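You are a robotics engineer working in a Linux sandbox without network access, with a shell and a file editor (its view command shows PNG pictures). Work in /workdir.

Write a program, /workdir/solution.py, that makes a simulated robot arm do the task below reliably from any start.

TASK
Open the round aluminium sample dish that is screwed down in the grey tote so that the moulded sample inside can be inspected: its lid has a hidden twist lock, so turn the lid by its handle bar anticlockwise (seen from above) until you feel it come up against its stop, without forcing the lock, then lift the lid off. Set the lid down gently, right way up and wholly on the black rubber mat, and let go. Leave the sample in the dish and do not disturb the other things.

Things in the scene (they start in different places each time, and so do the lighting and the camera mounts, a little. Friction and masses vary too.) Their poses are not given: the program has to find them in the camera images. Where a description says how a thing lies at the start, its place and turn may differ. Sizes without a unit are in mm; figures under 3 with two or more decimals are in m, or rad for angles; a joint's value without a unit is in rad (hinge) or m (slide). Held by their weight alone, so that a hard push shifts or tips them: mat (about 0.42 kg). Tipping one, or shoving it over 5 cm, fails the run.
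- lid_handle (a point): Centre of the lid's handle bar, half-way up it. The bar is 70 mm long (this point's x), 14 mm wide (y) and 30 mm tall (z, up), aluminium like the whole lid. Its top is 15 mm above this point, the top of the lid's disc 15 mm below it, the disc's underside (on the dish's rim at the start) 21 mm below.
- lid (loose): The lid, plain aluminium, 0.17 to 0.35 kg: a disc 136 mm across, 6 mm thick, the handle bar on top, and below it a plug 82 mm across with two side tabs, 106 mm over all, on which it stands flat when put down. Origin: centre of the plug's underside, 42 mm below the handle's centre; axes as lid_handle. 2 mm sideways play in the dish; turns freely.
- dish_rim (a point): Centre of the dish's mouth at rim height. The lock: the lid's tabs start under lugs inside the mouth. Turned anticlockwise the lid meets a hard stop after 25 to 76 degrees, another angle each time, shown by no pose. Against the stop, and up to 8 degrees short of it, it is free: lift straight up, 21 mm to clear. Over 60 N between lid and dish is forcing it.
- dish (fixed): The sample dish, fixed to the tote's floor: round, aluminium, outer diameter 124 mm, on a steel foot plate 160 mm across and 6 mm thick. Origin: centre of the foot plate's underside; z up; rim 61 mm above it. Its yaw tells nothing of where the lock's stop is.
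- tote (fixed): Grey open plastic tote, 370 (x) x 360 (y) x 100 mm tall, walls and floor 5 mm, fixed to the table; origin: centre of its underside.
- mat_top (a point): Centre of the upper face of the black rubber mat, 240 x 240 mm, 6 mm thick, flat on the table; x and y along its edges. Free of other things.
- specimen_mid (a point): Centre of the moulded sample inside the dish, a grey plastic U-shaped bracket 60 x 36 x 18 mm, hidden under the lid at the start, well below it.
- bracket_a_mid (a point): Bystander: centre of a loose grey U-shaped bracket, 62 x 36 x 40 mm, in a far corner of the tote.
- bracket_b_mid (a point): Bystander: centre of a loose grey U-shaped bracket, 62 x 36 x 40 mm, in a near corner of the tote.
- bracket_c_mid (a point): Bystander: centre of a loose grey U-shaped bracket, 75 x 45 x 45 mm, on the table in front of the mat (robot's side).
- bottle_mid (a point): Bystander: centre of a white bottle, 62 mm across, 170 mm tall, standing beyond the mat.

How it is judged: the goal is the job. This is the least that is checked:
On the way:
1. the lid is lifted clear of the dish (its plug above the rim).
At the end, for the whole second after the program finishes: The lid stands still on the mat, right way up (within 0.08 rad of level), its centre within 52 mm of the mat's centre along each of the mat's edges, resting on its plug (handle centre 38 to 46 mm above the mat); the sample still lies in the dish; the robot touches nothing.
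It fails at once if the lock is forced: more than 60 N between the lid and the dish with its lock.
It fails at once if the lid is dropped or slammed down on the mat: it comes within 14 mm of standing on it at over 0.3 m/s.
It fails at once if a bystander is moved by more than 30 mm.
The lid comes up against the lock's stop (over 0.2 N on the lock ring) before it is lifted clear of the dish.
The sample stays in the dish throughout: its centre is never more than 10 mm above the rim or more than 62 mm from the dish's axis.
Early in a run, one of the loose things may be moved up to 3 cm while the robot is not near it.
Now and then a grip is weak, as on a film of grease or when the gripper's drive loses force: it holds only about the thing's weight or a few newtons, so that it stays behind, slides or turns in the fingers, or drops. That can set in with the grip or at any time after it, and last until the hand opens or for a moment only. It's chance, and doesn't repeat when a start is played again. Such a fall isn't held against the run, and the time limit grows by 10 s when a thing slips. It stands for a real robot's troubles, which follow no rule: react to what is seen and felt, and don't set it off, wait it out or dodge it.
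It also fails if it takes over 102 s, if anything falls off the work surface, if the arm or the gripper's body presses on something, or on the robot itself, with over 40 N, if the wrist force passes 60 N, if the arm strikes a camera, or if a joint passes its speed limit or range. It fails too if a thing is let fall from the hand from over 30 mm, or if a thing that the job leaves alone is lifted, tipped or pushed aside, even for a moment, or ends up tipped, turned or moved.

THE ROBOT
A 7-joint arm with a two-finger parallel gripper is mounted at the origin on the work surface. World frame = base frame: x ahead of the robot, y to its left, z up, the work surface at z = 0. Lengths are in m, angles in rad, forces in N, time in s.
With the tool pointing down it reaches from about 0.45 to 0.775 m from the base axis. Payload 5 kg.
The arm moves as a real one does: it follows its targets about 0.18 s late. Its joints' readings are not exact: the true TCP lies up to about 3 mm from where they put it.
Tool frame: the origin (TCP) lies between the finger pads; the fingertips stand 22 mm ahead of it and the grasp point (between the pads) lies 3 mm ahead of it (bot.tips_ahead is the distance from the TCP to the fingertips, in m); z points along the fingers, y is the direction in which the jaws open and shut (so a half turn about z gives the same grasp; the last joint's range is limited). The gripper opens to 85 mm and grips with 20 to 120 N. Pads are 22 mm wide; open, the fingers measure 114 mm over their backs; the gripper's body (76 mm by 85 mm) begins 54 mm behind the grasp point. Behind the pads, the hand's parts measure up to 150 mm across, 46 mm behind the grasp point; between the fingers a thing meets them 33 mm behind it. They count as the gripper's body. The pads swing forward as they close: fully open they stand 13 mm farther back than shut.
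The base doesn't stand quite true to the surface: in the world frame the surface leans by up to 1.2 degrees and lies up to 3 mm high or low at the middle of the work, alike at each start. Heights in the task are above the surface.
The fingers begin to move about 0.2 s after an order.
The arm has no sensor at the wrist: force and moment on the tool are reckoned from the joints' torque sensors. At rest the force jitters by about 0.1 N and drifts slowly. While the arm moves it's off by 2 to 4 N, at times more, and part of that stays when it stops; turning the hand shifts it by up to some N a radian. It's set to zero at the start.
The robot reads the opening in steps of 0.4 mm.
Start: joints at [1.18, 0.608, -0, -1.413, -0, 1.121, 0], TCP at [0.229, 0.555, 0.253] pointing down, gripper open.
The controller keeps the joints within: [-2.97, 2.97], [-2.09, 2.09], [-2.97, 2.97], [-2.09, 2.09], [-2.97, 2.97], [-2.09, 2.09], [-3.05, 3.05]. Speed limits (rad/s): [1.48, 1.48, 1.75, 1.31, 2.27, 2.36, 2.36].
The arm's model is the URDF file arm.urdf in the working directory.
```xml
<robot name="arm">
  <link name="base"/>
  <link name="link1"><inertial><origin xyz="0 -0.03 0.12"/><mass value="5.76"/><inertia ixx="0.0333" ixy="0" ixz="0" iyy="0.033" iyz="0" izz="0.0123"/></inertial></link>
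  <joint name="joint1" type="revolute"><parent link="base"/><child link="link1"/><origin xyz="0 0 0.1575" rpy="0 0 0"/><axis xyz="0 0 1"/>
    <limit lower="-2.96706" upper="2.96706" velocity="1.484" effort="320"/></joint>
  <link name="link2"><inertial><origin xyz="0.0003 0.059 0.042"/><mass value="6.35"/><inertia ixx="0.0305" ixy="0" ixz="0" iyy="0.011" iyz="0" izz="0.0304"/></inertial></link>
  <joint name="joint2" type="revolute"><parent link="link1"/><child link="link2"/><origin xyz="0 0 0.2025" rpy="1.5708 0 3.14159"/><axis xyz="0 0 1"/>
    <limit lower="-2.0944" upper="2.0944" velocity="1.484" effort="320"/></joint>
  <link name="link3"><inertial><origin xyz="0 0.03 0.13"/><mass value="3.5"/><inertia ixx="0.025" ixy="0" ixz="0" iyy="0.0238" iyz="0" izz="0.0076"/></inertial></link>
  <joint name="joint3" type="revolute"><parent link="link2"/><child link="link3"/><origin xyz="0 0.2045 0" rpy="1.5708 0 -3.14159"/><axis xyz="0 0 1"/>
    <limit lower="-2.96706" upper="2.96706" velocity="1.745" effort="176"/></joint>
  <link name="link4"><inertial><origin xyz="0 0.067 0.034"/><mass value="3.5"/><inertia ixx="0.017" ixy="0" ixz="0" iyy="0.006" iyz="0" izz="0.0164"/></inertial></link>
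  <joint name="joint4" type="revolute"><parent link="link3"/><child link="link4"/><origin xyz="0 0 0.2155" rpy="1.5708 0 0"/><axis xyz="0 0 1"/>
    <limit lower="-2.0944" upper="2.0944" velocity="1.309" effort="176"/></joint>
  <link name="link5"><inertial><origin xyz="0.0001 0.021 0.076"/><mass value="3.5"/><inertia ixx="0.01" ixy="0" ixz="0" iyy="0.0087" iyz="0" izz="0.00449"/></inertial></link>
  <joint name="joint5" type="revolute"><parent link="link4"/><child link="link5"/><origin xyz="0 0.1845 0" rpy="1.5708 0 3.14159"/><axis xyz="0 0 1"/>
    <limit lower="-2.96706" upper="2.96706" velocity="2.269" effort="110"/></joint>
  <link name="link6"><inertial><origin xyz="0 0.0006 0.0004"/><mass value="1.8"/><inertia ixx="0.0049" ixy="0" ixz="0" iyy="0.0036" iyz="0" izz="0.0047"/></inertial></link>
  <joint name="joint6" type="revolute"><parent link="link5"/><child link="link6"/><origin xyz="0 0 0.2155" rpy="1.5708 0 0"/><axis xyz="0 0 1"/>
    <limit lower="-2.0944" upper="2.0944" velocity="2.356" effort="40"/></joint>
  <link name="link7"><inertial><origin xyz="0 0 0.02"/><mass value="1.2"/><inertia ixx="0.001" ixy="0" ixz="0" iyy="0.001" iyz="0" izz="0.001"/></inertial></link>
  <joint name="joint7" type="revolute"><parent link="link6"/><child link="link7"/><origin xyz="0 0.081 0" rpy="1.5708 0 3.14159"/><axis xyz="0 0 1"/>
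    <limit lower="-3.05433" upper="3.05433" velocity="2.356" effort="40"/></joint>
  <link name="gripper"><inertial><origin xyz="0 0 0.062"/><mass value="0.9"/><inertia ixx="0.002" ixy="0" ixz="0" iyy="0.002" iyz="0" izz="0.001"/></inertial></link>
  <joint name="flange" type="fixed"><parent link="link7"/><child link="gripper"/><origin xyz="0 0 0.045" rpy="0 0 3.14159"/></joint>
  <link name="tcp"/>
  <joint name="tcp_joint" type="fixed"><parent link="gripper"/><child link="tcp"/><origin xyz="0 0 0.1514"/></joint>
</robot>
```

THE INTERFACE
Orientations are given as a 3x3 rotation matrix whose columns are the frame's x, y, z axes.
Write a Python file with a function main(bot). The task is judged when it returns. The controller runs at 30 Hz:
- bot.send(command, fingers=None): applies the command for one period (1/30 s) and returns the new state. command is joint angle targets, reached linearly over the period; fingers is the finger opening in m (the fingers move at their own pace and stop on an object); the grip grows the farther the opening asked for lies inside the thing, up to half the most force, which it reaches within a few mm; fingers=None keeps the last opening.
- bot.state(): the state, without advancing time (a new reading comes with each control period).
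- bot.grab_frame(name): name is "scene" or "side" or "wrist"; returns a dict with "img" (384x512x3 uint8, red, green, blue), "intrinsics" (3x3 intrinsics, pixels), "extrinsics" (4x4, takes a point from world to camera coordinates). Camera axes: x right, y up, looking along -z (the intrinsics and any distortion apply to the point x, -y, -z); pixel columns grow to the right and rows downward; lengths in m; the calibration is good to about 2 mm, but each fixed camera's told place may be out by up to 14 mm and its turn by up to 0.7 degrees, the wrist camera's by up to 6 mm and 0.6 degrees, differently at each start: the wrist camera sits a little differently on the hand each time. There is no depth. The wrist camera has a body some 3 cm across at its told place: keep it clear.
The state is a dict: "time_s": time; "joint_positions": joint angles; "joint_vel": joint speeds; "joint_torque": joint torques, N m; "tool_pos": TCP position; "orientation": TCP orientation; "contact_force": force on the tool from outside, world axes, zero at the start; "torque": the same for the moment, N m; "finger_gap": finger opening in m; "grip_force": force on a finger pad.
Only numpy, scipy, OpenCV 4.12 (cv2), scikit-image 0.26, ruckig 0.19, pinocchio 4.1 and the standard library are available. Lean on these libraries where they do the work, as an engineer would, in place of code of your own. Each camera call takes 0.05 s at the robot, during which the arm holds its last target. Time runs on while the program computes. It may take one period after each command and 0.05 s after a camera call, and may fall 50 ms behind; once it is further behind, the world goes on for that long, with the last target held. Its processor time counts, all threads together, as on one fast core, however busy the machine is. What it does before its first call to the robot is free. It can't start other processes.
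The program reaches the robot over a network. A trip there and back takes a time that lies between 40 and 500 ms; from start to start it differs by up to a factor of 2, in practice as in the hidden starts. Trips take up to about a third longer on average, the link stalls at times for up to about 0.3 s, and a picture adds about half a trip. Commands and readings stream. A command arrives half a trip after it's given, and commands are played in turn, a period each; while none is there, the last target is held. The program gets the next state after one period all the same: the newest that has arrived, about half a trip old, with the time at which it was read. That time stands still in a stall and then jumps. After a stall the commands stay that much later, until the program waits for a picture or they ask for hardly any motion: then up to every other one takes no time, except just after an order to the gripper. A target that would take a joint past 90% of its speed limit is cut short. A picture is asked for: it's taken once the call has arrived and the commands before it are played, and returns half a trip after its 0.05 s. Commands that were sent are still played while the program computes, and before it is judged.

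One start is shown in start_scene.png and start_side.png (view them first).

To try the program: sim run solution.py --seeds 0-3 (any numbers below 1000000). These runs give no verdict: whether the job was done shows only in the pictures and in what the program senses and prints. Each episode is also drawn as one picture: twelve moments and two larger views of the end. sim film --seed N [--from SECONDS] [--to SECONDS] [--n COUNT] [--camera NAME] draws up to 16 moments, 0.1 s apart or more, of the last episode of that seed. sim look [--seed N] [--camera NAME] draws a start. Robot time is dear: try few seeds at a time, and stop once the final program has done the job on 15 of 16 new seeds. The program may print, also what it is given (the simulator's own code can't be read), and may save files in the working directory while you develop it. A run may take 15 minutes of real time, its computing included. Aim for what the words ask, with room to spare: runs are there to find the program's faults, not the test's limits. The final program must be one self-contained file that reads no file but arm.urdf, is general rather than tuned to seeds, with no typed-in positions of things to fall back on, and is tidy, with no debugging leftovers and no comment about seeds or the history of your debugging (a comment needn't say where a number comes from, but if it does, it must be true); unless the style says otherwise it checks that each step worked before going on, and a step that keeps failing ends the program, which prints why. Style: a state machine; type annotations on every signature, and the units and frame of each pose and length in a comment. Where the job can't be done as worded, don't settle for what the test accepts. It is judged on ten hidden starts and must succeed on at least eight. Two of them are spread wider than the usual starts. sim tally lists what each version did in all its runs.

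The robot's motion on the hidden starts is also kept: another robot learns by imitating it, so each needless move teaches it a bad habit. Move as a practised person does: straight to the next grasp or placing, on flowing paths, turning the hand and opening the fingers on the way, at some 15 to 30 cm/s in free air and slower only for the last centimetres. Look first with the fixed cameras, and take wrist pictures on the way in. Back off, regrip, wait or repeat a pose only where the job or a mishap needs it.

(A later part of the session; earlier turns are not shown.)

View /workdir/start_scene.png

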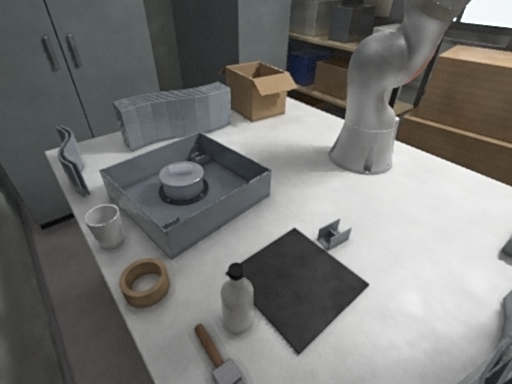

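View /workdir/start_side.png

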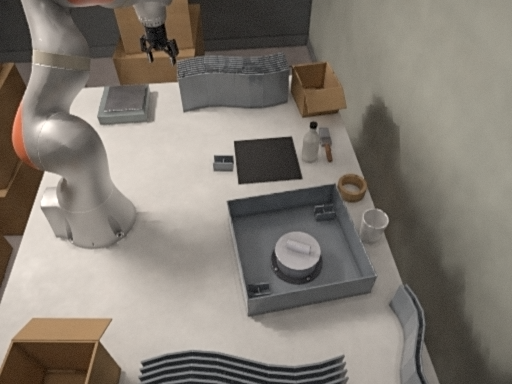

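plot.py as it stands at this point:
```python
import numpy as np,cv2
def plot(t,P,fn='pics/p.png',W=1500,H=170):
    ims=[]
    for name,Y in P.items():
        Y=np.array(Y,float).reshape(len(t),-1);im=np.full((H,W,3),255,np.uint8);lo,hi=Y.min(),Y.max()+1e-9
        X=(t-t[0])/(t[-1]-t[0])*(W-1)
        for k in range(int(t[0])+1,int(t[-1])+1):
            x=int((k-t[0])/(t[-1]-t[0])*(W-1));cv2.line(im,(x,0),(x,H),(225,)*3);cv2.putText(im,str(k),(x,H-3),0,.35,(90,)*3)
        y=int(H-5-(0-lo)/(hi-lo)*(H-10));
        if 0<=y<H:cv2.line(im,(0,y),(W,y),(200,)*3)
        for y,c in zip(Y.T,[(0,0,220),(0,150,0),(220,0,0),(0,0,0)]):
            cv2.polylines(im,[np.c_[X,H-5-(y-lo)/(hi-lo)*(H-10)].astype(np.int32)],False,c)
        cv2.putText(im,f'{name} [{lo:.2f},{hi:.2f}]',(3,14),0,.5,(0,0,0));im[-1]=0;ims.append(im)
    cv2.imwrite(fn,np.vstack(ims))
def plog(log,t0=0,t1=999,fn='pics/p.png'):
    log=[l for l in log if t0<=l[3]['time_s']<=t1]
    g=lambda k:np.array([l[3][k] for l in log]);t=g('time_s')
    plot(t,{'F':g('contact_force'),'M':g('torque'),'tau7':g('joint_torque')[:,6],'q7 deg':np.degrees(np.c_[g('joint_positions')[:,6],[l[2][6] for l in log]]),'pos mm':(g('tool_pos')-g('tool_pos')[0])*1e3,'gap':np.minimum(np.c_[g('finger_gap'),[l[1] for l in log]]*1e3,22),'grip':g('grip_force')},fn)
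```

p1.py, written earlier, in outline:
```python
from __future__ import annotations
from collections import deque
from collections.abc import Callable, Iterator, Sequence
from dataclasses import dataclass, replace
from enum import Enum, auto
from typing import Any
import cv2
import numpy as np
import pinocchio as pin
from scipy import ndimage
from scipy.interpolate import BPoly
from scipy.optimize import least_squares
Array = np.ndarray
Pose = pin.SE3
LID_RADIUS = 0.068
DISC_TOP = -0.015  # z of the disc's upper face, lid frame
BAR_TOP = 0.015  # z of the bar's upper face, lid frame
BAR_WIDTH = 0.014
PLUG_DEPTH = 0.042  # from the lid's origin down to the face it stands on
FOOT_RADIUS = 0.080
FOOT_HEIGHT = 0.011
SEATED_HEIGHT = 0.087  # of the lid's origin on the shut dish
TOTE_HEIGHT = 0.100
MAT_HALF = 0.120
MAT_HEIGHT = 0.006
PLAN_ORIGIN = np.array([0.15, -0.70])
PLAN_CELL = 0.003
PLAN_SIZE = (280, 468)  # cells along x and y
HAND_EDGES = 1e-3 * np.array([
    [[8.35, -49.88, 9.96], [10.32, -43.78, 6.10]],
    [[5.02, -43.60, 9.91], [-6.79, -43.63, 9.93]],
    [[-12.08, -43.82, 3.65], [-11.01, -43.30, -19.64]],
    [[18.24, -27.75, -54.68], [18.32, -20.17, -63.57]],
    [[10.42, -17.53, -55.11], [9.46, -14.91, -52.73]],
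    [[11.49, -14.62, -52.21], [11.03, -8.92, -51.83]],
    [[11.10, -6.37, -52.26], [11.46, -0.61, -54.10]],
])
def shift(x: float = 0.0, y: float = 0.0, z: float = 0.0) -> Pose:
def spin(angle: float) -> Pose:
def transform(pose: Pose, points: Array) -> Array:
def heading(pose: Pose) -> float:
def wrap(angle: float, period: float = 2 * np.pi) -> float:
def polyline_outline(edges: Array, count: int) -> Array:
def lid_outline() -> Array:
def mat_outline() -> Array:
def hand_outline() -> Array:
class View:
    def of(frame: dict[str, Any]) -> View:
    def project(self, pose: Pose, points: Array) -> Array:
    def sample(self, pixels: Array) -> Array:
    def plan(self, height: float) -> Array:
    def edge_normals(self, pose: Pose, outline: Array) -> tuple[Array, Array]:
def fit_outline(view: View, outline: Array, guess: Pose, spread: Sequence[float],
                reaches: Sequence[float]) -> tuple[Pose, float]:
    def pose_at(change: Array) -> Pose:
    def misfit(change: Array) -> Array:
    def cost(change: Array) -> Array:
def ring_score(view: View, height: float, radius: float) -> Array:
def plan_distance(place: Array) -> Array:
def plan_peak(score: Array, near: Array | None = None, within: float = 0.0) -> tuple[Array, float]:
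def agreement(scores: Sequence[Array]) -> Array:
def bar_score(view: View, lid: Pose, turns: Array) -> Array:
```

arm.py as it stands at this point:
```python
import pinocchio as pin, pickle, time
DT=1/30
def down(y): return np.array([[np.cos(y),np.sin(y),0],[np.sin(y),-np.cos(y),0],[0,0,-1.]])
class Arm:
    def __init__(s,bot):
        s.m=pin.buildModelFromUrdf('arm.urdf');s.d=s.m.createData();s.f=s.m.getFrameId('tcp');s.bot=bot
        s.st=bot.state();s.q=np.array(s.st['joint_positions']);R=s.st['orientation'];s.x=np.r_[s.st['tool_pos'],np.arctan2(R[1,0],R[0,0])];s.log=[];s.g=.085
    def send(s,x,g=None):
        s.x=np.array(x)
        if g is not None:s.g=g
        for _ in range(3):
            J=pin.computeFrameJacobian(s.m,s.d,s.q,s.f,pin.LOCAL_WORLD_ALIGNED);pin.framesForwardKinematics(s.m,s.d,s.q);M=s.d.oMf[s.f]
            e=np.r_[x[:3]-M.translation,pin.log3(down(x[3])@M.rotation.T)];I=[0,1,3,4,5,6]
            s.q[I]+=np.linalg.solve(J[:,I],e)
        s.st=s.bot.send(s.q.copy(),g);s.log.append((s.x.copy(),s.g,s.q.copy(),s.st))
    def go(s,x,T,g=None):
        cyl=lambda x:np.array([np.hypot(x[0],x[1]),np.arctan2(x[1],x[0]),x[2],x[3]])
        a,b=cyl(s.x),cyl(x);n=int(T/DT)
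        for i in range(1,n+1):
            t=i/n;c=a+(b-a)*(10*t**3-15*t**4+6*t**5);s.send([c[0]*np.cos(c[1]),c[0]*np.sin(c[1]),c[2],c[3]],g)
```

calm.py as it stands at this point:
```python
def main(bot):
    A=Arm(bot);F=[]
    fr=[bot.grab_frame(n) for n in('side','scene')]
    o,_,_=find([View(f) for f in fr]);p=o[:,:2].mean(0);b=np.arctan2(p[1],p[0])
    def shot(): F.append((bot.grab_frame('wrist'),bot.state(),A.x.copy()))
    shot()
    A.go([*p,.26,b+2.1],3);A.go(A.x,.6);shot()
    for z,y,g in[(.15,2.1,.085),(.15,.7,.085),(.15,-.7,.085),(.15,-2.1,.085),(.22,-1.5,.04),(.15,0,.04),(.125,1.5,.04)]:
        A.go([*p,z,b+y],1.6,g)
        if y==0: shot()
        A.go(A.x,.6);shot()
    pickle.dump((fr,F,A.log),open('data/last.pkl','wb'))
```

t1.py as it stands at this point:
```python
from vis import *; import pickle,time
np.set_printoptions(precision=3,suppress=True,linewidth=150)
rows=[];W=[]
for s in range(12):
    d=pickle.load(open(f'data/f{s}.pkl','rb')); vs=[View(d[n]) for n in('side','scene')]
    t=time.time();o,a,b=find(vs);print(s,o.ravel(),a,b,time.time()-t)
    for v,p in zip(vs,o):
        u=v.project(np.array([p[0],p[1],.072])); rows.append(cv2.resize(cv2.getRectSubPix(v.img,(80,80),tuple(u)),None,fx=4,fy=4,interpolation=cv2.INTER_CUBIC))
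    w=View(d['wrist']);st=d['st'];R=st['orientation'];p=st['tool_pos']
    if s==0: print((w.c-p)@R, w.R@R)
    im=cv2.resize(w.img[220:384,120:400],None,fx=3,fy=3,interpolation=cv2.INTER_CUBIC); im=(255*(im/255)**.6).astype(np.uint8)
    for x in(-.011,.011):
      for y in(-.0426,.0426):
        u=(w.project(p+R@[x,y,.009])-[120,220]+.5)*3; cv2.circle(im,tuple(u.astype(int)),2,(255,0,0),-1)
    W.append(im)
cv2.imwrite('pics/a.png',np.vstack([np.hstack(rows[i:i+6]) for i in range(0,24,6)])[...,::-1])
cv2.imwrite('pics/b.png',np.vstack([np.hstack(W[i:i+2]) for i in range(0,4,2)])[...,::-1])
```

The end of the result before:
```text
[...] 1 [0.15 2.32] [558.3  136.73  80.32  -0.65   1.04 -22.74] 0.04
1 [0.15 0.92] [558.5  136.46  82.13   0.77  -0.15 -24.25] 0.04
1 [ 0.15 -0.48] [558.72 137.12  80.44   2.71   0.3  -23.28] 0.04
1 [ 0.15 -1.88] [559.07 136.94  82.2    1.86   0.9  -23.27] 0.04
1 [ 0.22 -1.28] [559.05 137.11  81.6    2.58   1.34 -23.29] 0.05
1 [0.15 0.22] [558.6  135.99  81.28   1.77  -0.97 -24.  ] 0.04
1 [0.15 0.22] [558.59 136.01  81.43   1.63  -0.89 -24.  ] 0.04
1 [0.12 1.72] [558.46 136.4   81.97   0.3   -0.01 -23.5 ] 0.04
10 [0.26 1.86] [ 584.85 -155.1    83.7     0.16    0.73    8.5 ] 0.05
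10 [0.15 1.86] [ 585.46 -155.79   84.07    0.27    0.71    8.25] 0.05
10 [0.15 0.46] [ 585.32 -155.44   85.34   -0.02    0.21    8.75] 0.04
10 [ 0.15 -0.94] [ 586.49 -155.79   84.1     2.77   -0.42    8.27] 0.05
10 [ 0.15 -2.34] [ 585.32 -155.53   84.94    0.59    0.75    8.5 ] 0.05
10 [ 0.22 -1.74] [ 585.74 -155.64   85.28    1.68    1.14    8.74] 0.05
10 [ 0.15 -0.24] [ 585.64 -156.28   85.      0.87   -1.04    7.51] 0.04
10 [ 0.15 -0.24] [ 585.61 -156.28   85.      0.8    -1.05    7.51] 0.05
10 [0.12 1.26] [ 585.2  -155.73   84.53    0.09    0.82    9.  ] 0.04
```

```bash
cd /workdir; cat > exm.py <<'E'
def main(bot):
    A=Arm(bot);F=[]
    vs=[View.of(bot.grab_frame(n)) for n in('side','scene')]
    w=View.of(bot.grab_frame('wrist'));st=bot.state();m=find_mount_error(w,Pose(np.array(st['orientation']),np.array(st['tool_pos'])))
    lid=find_seated_lid(vs);mat=find_mat(vs);p=lid.translation;b=np.arctan2(p[1],p[0]);y=b+wrap(heading(lid)-b+.3,np.pi)-.3
    def shot():
        f=bot.grab_frame('wrist');F.append((f,bot.state(),A.x.copy()));v=View.of(f);return replace(v,pose=v.pose*m)
    A.go([*p[:2],.2,y],3);A.go([*p[:2],.155,y],.8)
    lid=measure_lid(shot(),lid,.003);p=lid.translation;y+=wrap(heading(lid)-y,np.pi);print(p)
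    A.go([*p[:2],p[2]+.011,y],1.2,.03);A.go(A.x,1)
    for g in GAPS: A.go(A.x,1.2,g);print(g,A.st['time_s'],A.st['finger_gap'],A.st['grip_force'])
    M0=A.st['torque'][2]
    for i in range(400):
        A.send(A.x+[0,0,0,np.radians(W)/30])
        if i>20 and A.st['torque'][2]<np.median([l[3]['torque'][2] for l in A.log[-30:]])-.25:break
    print('stop',A.st['time_s'],np.degrees(A.x[3]-y));R=A.st['orientation'];ys=A.x[3]+wrap(np.arctan2(R[1,0],R[0,0])-A.x[3])
    A.go(A.x,1.2);A.go([*A.x[:3],ys-np.radians(3.5)],.6);A.go(A.x,.8)
    A.go(A.x+[0,0,.03,0],2);A.go(A.x+[0,0,.05,0],1);shot()
    A.go([*mat.translation[:2],A.x[2],A.x[3]+np.arctan2(mat.translation[1],mat.translation[0])-b],2.5);shot()
    A.go(A.x-[0,0,.06,0],1);shot();A.go([*A.x[:2],.072,A.x[3]],1);A.go(A.x,.6);shot();F0=A.st['contact_force'][2]
    for i in range(150):
        A.send(A.x-[0,0,.006/30,0])
        if A.st['contact_force'][2]>F0+7:break
    print('touch',A.st['time_s'],A.st['tool_pos']);A.go(A.x,1.2);A.go(A.x,1,.04);A.go(A.x+[0,0,.06,0],1);shot()
    pickle.dump((F,A.log,m.homogeneous,mat.homogeneous),open('data/last.pkl','wb'))
E
(cat p1.py arm.py exm.py; echo "GAPS=[.016,.014,.013,.012];W=8") > ex.py; sim run ex.py --seeds 0; cp data/last.pkl data/ex0.pkl; python3 -c "
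from plot import *;import pickle
plog(pickle.load(open('data/ex0.pkl','rb'))[1],7)"
```

View /workdir/pics/p.png

```text
seed 0: stopped at 35.53 s: the force at the wrist passed 60 N (35.53 s, 0.22 s of it while the program computed)
  peaks (forces smoothed over 0.04 s; joint_speed as a share of its limit): {'wrist_N': 61.21, 'joint_speed': 0.59}
  printed:
    [ 0.49531713 -0.10808329  0.08582932]
    0.016 9.825 0.016146 0.0
    0.014 11.025 0.01404 2.593650184571743
    0.013 12.225 0.013689000000000002 26.625182926654816
    0.012 13.4083 0.012987 53.07966649532318
    stop 17.7167 34.40000000000053
    touch 35.1167 [0.49808488 0.30197882 0.05366696]
seed 0 drawn, picture: /workdir/pics/film_18_0.png
1 run
cp: cannot stat 'data/last.pkl': No such file or directory
Traceback (most recent call last):
  File "<string>", line 3, in <module>
    plog(pickle.load(open('data/ex0.pkl','rb'))[1],7)
                     ~~~~^^^^^^^^^^^^^^^^^^^^^
FileNotFoundError: [Errno 2] No such file or directory: 'data/ex0.pkl'
```

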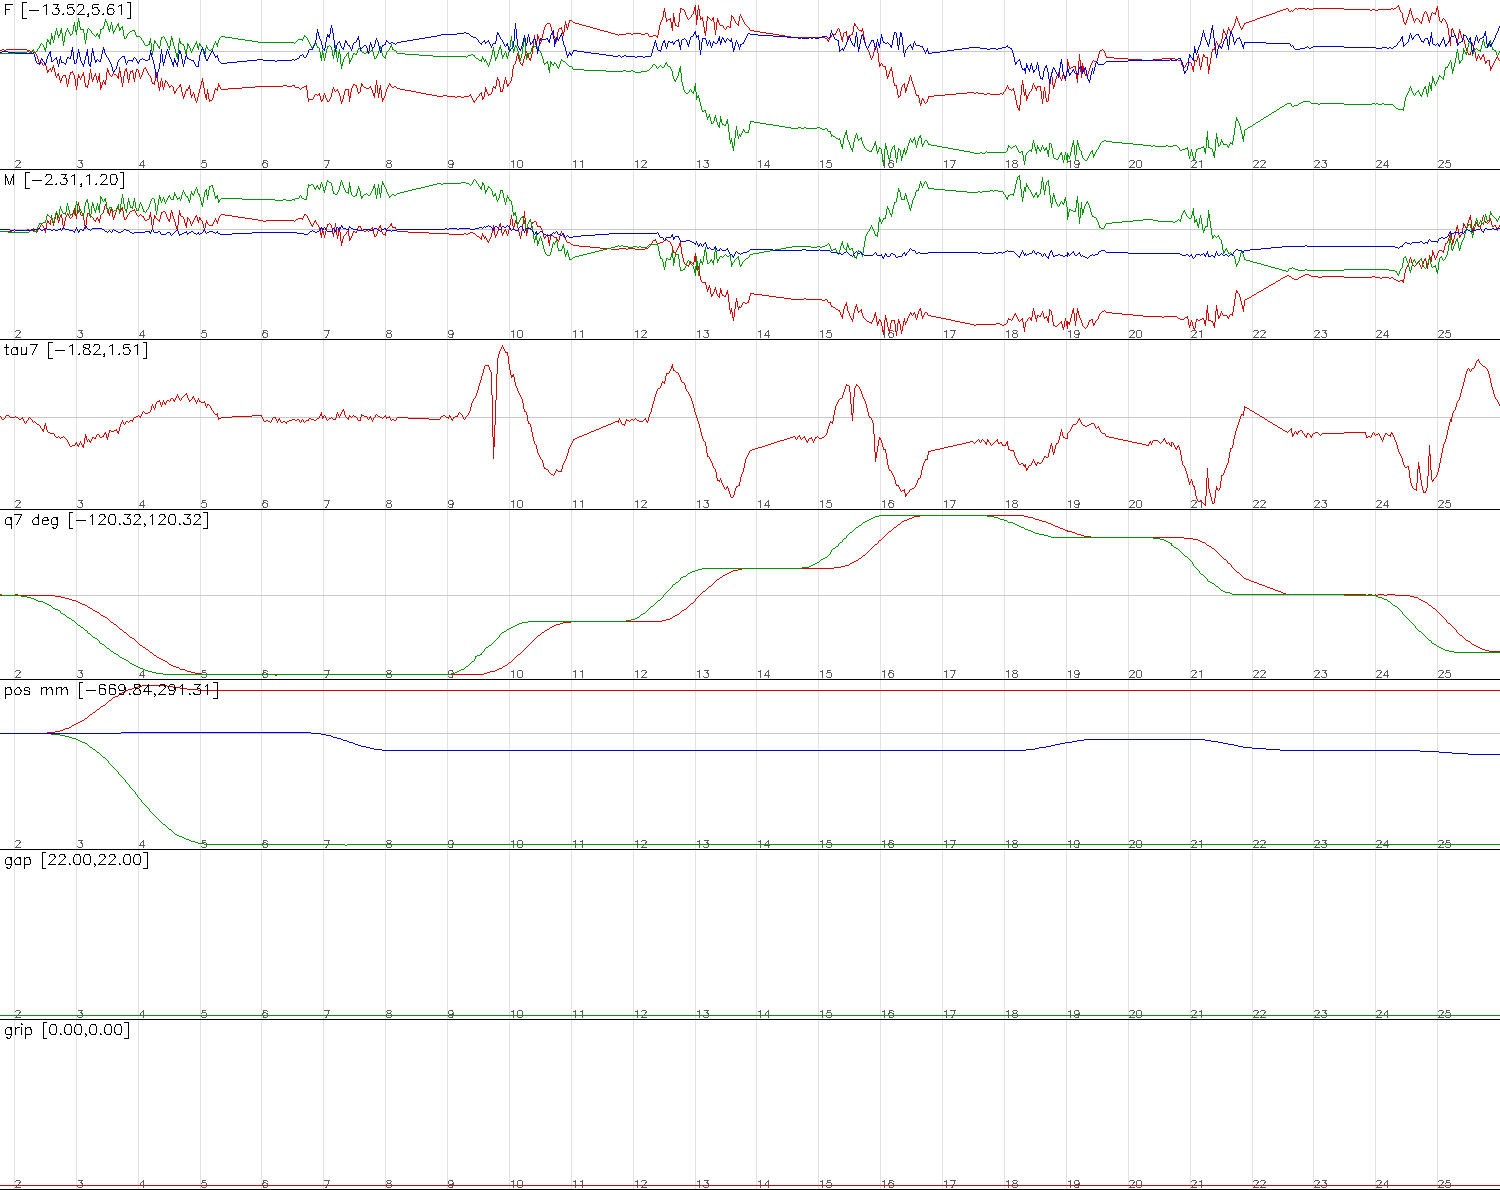

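```bash
cd /workdir; python3 - <<'E'
s=open('exm.py').read()
s=s.replace("def main(bot):\n    A=Arm(bot);F=[]","def main(bot):\n    A=Arm(bot);F=[];X=[]\n    try: run(bot,A,F,X)\n    finally: pickle.dump((F,A.log,*X),open('data/last.pkl','wb'))\ndef run(bot,A,F,X):")
s=s.replace("    pickle.dump((F,A.log,m.homogeneous,mat.homogeneous),open('data/last.pkl','wb'))\n","").replace("    def shot","    X+=[m.homogeneous,mat.homogeneous]\n    def shot")
open('exm.py','w').write(s)
E
(cat p1.py arm.py exm.py; echo "GAPS=[.0135];W=12") > ex.py; sim run ex.py --seeds 0; mv data/last.pkl data/ex0.pkl; python3 -c "
from plot import *;import pickle
F,log,*_=pickle.load(open('data/ex0.pkl','rb'));plog(log,7)
I=[f[0]['img'] for f in F];cv2.imwrite('pics/a.png',np.vstack([np.hstack(I[:3]),np.hstack(I[3:])])[...,::-1])"
```

View /workdir/pics/p.png

View /workdir/pics/a.png

```text
seed 0: stopped at 30.63 s: the force at the wrist passed 60 N (30.63 s, 0.21 s of it while the program computed)
  peaks (forces smoothed over 0.04 s; joint_speed as a share of its limit): {'wrist_N': 60.5, 'joint_speed': 0.59}
  printed:
    [ 0.49531264 -0.10808917  0.08584149]
    0.0135 9.8167 0.013689000000000002 13.65365132689476
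    stop 12.875 36.800000000000054
    touch 30.1 [0.49805803 0.30196342 0.05355201]
seed 0 drawn, picture: /workdir/pics/film_19_0.png
1 run
Traceback (most recent call last):
  File "<string>", line 4, in <module>
    I=[f[0]['img'] for f in F];cv2.imwrite('pics/a.png',np.vstack([np.hstack(I[:3]),np.hstack(I[3:])])[...,::-1])
                                                        ~~~~~~~~~^^^^^^^^^^^^^^^^^^^^^^^^^^^^^^^^^^^^^
ValueError: all the input array dimensions except for the concatenation axis must match exactly, but along dimension 1, the array at index 0 has size 1536 and the array at index 1 has size 1024
```

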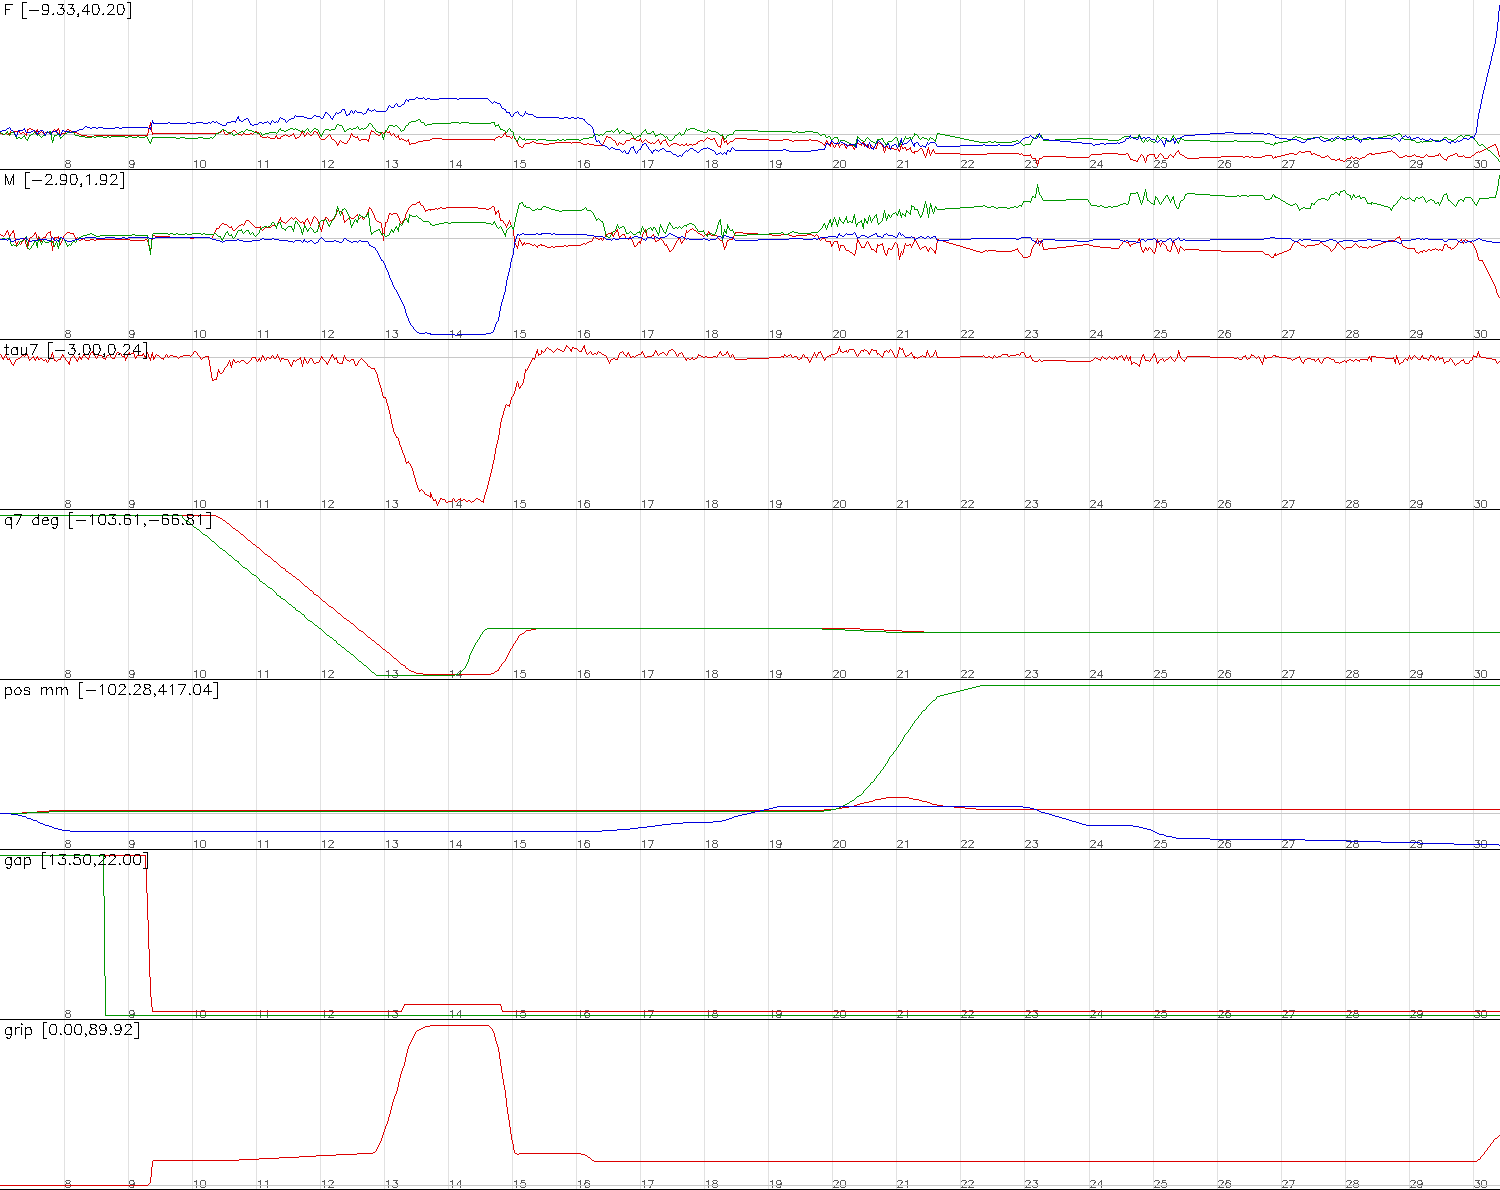

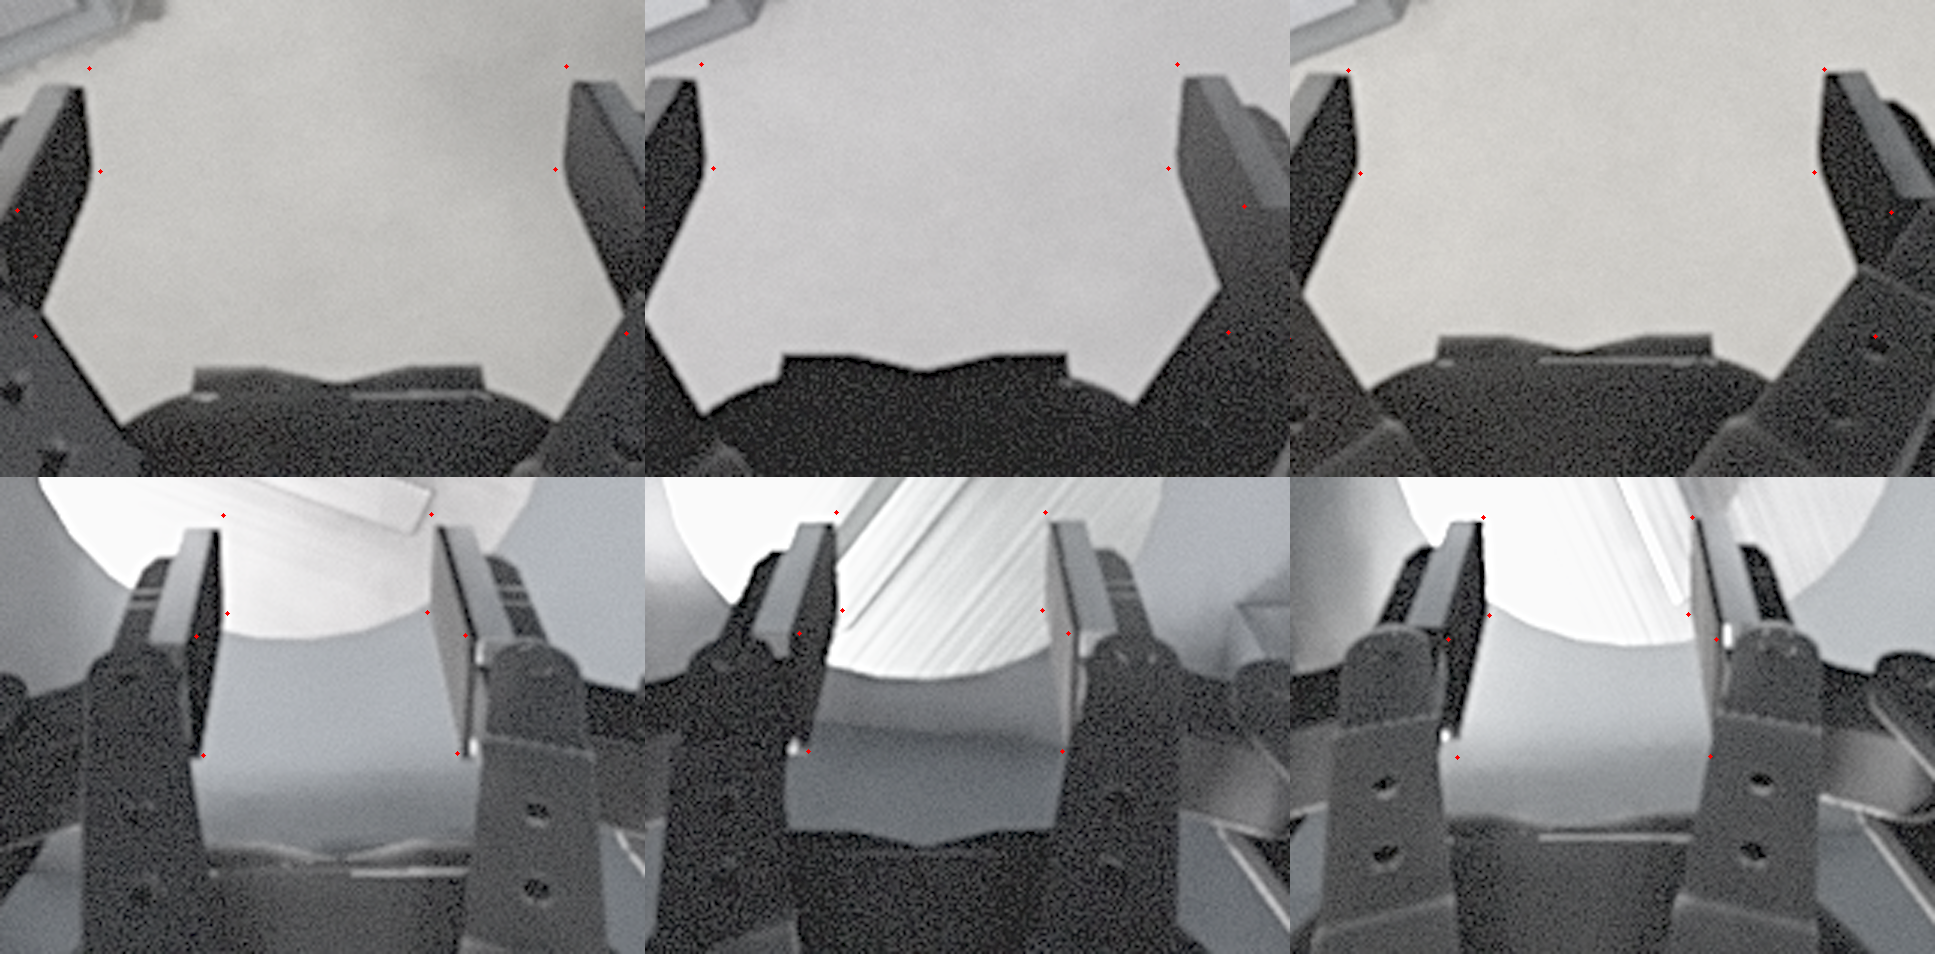

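```bash
cd /workdir; cat > t5.py <<'E'
from p1 import *; import pickle,time
np.set_printoptions(precision=2,suppress=True,linewidth=170)
def d(p): return None if p is None else np.r_[p.translation*1e3,np.degrees(p.rotation[:2,2]),np.degrees(wrap(heading(p),np.pi))]
F,log,m,mat=pickle.load(open('data/ex0.pkl','rb'));I=[]
from arm import down
for f,st,x in F[1:]:
    v=View.of(f);v=replace(v,pose=v.pose*Pose(m));im=f['img'].copy()
    for lean in(.02,.002):
        M,s=fit_outline(v,mat_outline(),Pose(mat)*Pose(pin.exp3(np.array([-.0128,.0168,0])),np.zeros(3)),[.02,.02,.005,lean,lean,.1],(20,8,4,2));print('mat',d(M),s)
    L,s=fit_outline(v,lid_outline(),shift(*x[:2],x[2]-.011)*spin(x[3]),[.005,.005,.005,.003,.003,1e-6],(8,4,2));print('lid',d(shift(*-x[:3])*L),s)
    for P,o in((M,mat_outline()),(L,lid_outline())):
        for u in v.project(P,o[:,0]):cv2.circle(im,tuple(np.round(u).astype(int)),0,(255,0,0),-1)
    I.append(cv2.resize(im,None,fx=1.75,fy=1.75))
cv2.imwrite('pics/a.png',np.vstack([np.hstack(I[:2]),np.hstack(I[2:])])[...,::-1])
t=np.array([l[3]['time_s'] for l in log]);print(np.unique(np.round(np.diff(t),2),return_counts=True))
for l in log[-18:]:print(l[3]['time_s'],l[0][2]*1e3,l[3]['tool_pos'][2]*1e3,l[3]['contact_force'],l[3]['grip_force'])
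E
python3 t5.py
```

View /workdir/pics/a.png

```text
mat [498.   302.     6.     0.96   0.73  -0.01] 0.0
mat [498.   302.     6.     0.96   0.73  -0.01] 0.0
lid [ -0.25   0.02 -14.1   -0.18   0.38  80.58] 0.64
mat [503.75 308.5   -0.9    1.2    0.54   3.11] 0.675
mat [503.66 308.58  -0.89   1.     0.71   3.11] 0.675
lid [  0.71  -2.22 -11.93  -0.05   0.23 -54.84] 0.6
mat [503.97 308.65  -0.41   1.08   0.65   3.09] 0.66875
mat [503.92 308.67  -0.42   1.     0.72   3.09] 0.6625
lid [ -0.34   0.28  -7.67   0.07   0.1  -54.84] 0.66
mat [504.09 308.69   0.01   0.99   0.73   3.09] 0.68125
mat [504.07 308.71   0.02   0.97   0.75   3.09] 0.68125
lid [ -0.35   0.29 -10.51  -0.18   0.48 -54.84] 0.66
(array([0.  , 0.01, 0.02, 0.03, 0.04, 0.05, 0.06, 0.08, 0.1 , 0.19, 0.23, 0.27, 0.68, 0.69, 0.7 , 0.73]), array([ 19,   8, 118, 418, 117,  54,  10,   1,   1,   1,   1,   1,   1,   1,   2,   1]))
29.8417 50.199999999999804 54.989785475264085 [-6.33 -0.82 -1.19] 13.082131147384644
29.8833 49.9999999999998 54.731591248709535 [-6.99 -0.04 -1.08] 13.083827644586563
29.9167 49.799999999999805 54.52289377336525 [-7.09 -0.3  -1.31] 13.082130700349808
29.95 49.5999999999998 54.323166303196096 [-6.96 -0.59 -0.86] 13.08265596628189
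29.9833 49.39999999999981 54.125496858325484 [-6.46 -0.71 -0.63] 13.082010000944138
30.0083 49.199999999999804 53.99374361753114 [-6.24 -0.82 -1.07] 13.081231266260147
30.0417 48.99999999999981 53.775236253134736 [-5.6  -2.1   1.08] 13.390362560749054
30.0833 48.799999999999805 53.609022281363 [-5.09 -3.05  5.88] 14.183131009340286
30.1 48.59999999999981 53.552012495841716 [-5.44 -3.19  7.32] 14.573090225458145
30.15 48.59999999999981 53.40068904101872 [-4.7  -3.03 11.83] 16.5048810839653
30.15 48.59999999999981 53.40068904101872 [-4.7  -3.03 11.83] 16.5048810839653
30.15 48.59999999999981 53.40068904101872 [-4.7  -3.03 11.83] 16.5048810839653
30.15 48.59999999999981 53.40068904101872 [-4.7  -3.03 11.83] 16.5048810839653
30.15 48.59999999999981 53.40068904101872 [-4.7  -3.03 11.83] 16.5048810839653
30.15 48.59999999999981 53.40068904101872 [-4.7  -3.03 11.83] 16.5048810839653
30.3417 48.59999999999981 52.75544448697883 [-3.12 -6.69 29.01] 26.13666146993637
30.3833 48.59999999999981 52.67015586787967 [-4.49 -7.43 33.12] 26.74801379442215
30.4 48.59999999999981 52.62072827202266 [-6.65 -8.21 40.2 ] 27.609593868255615
```

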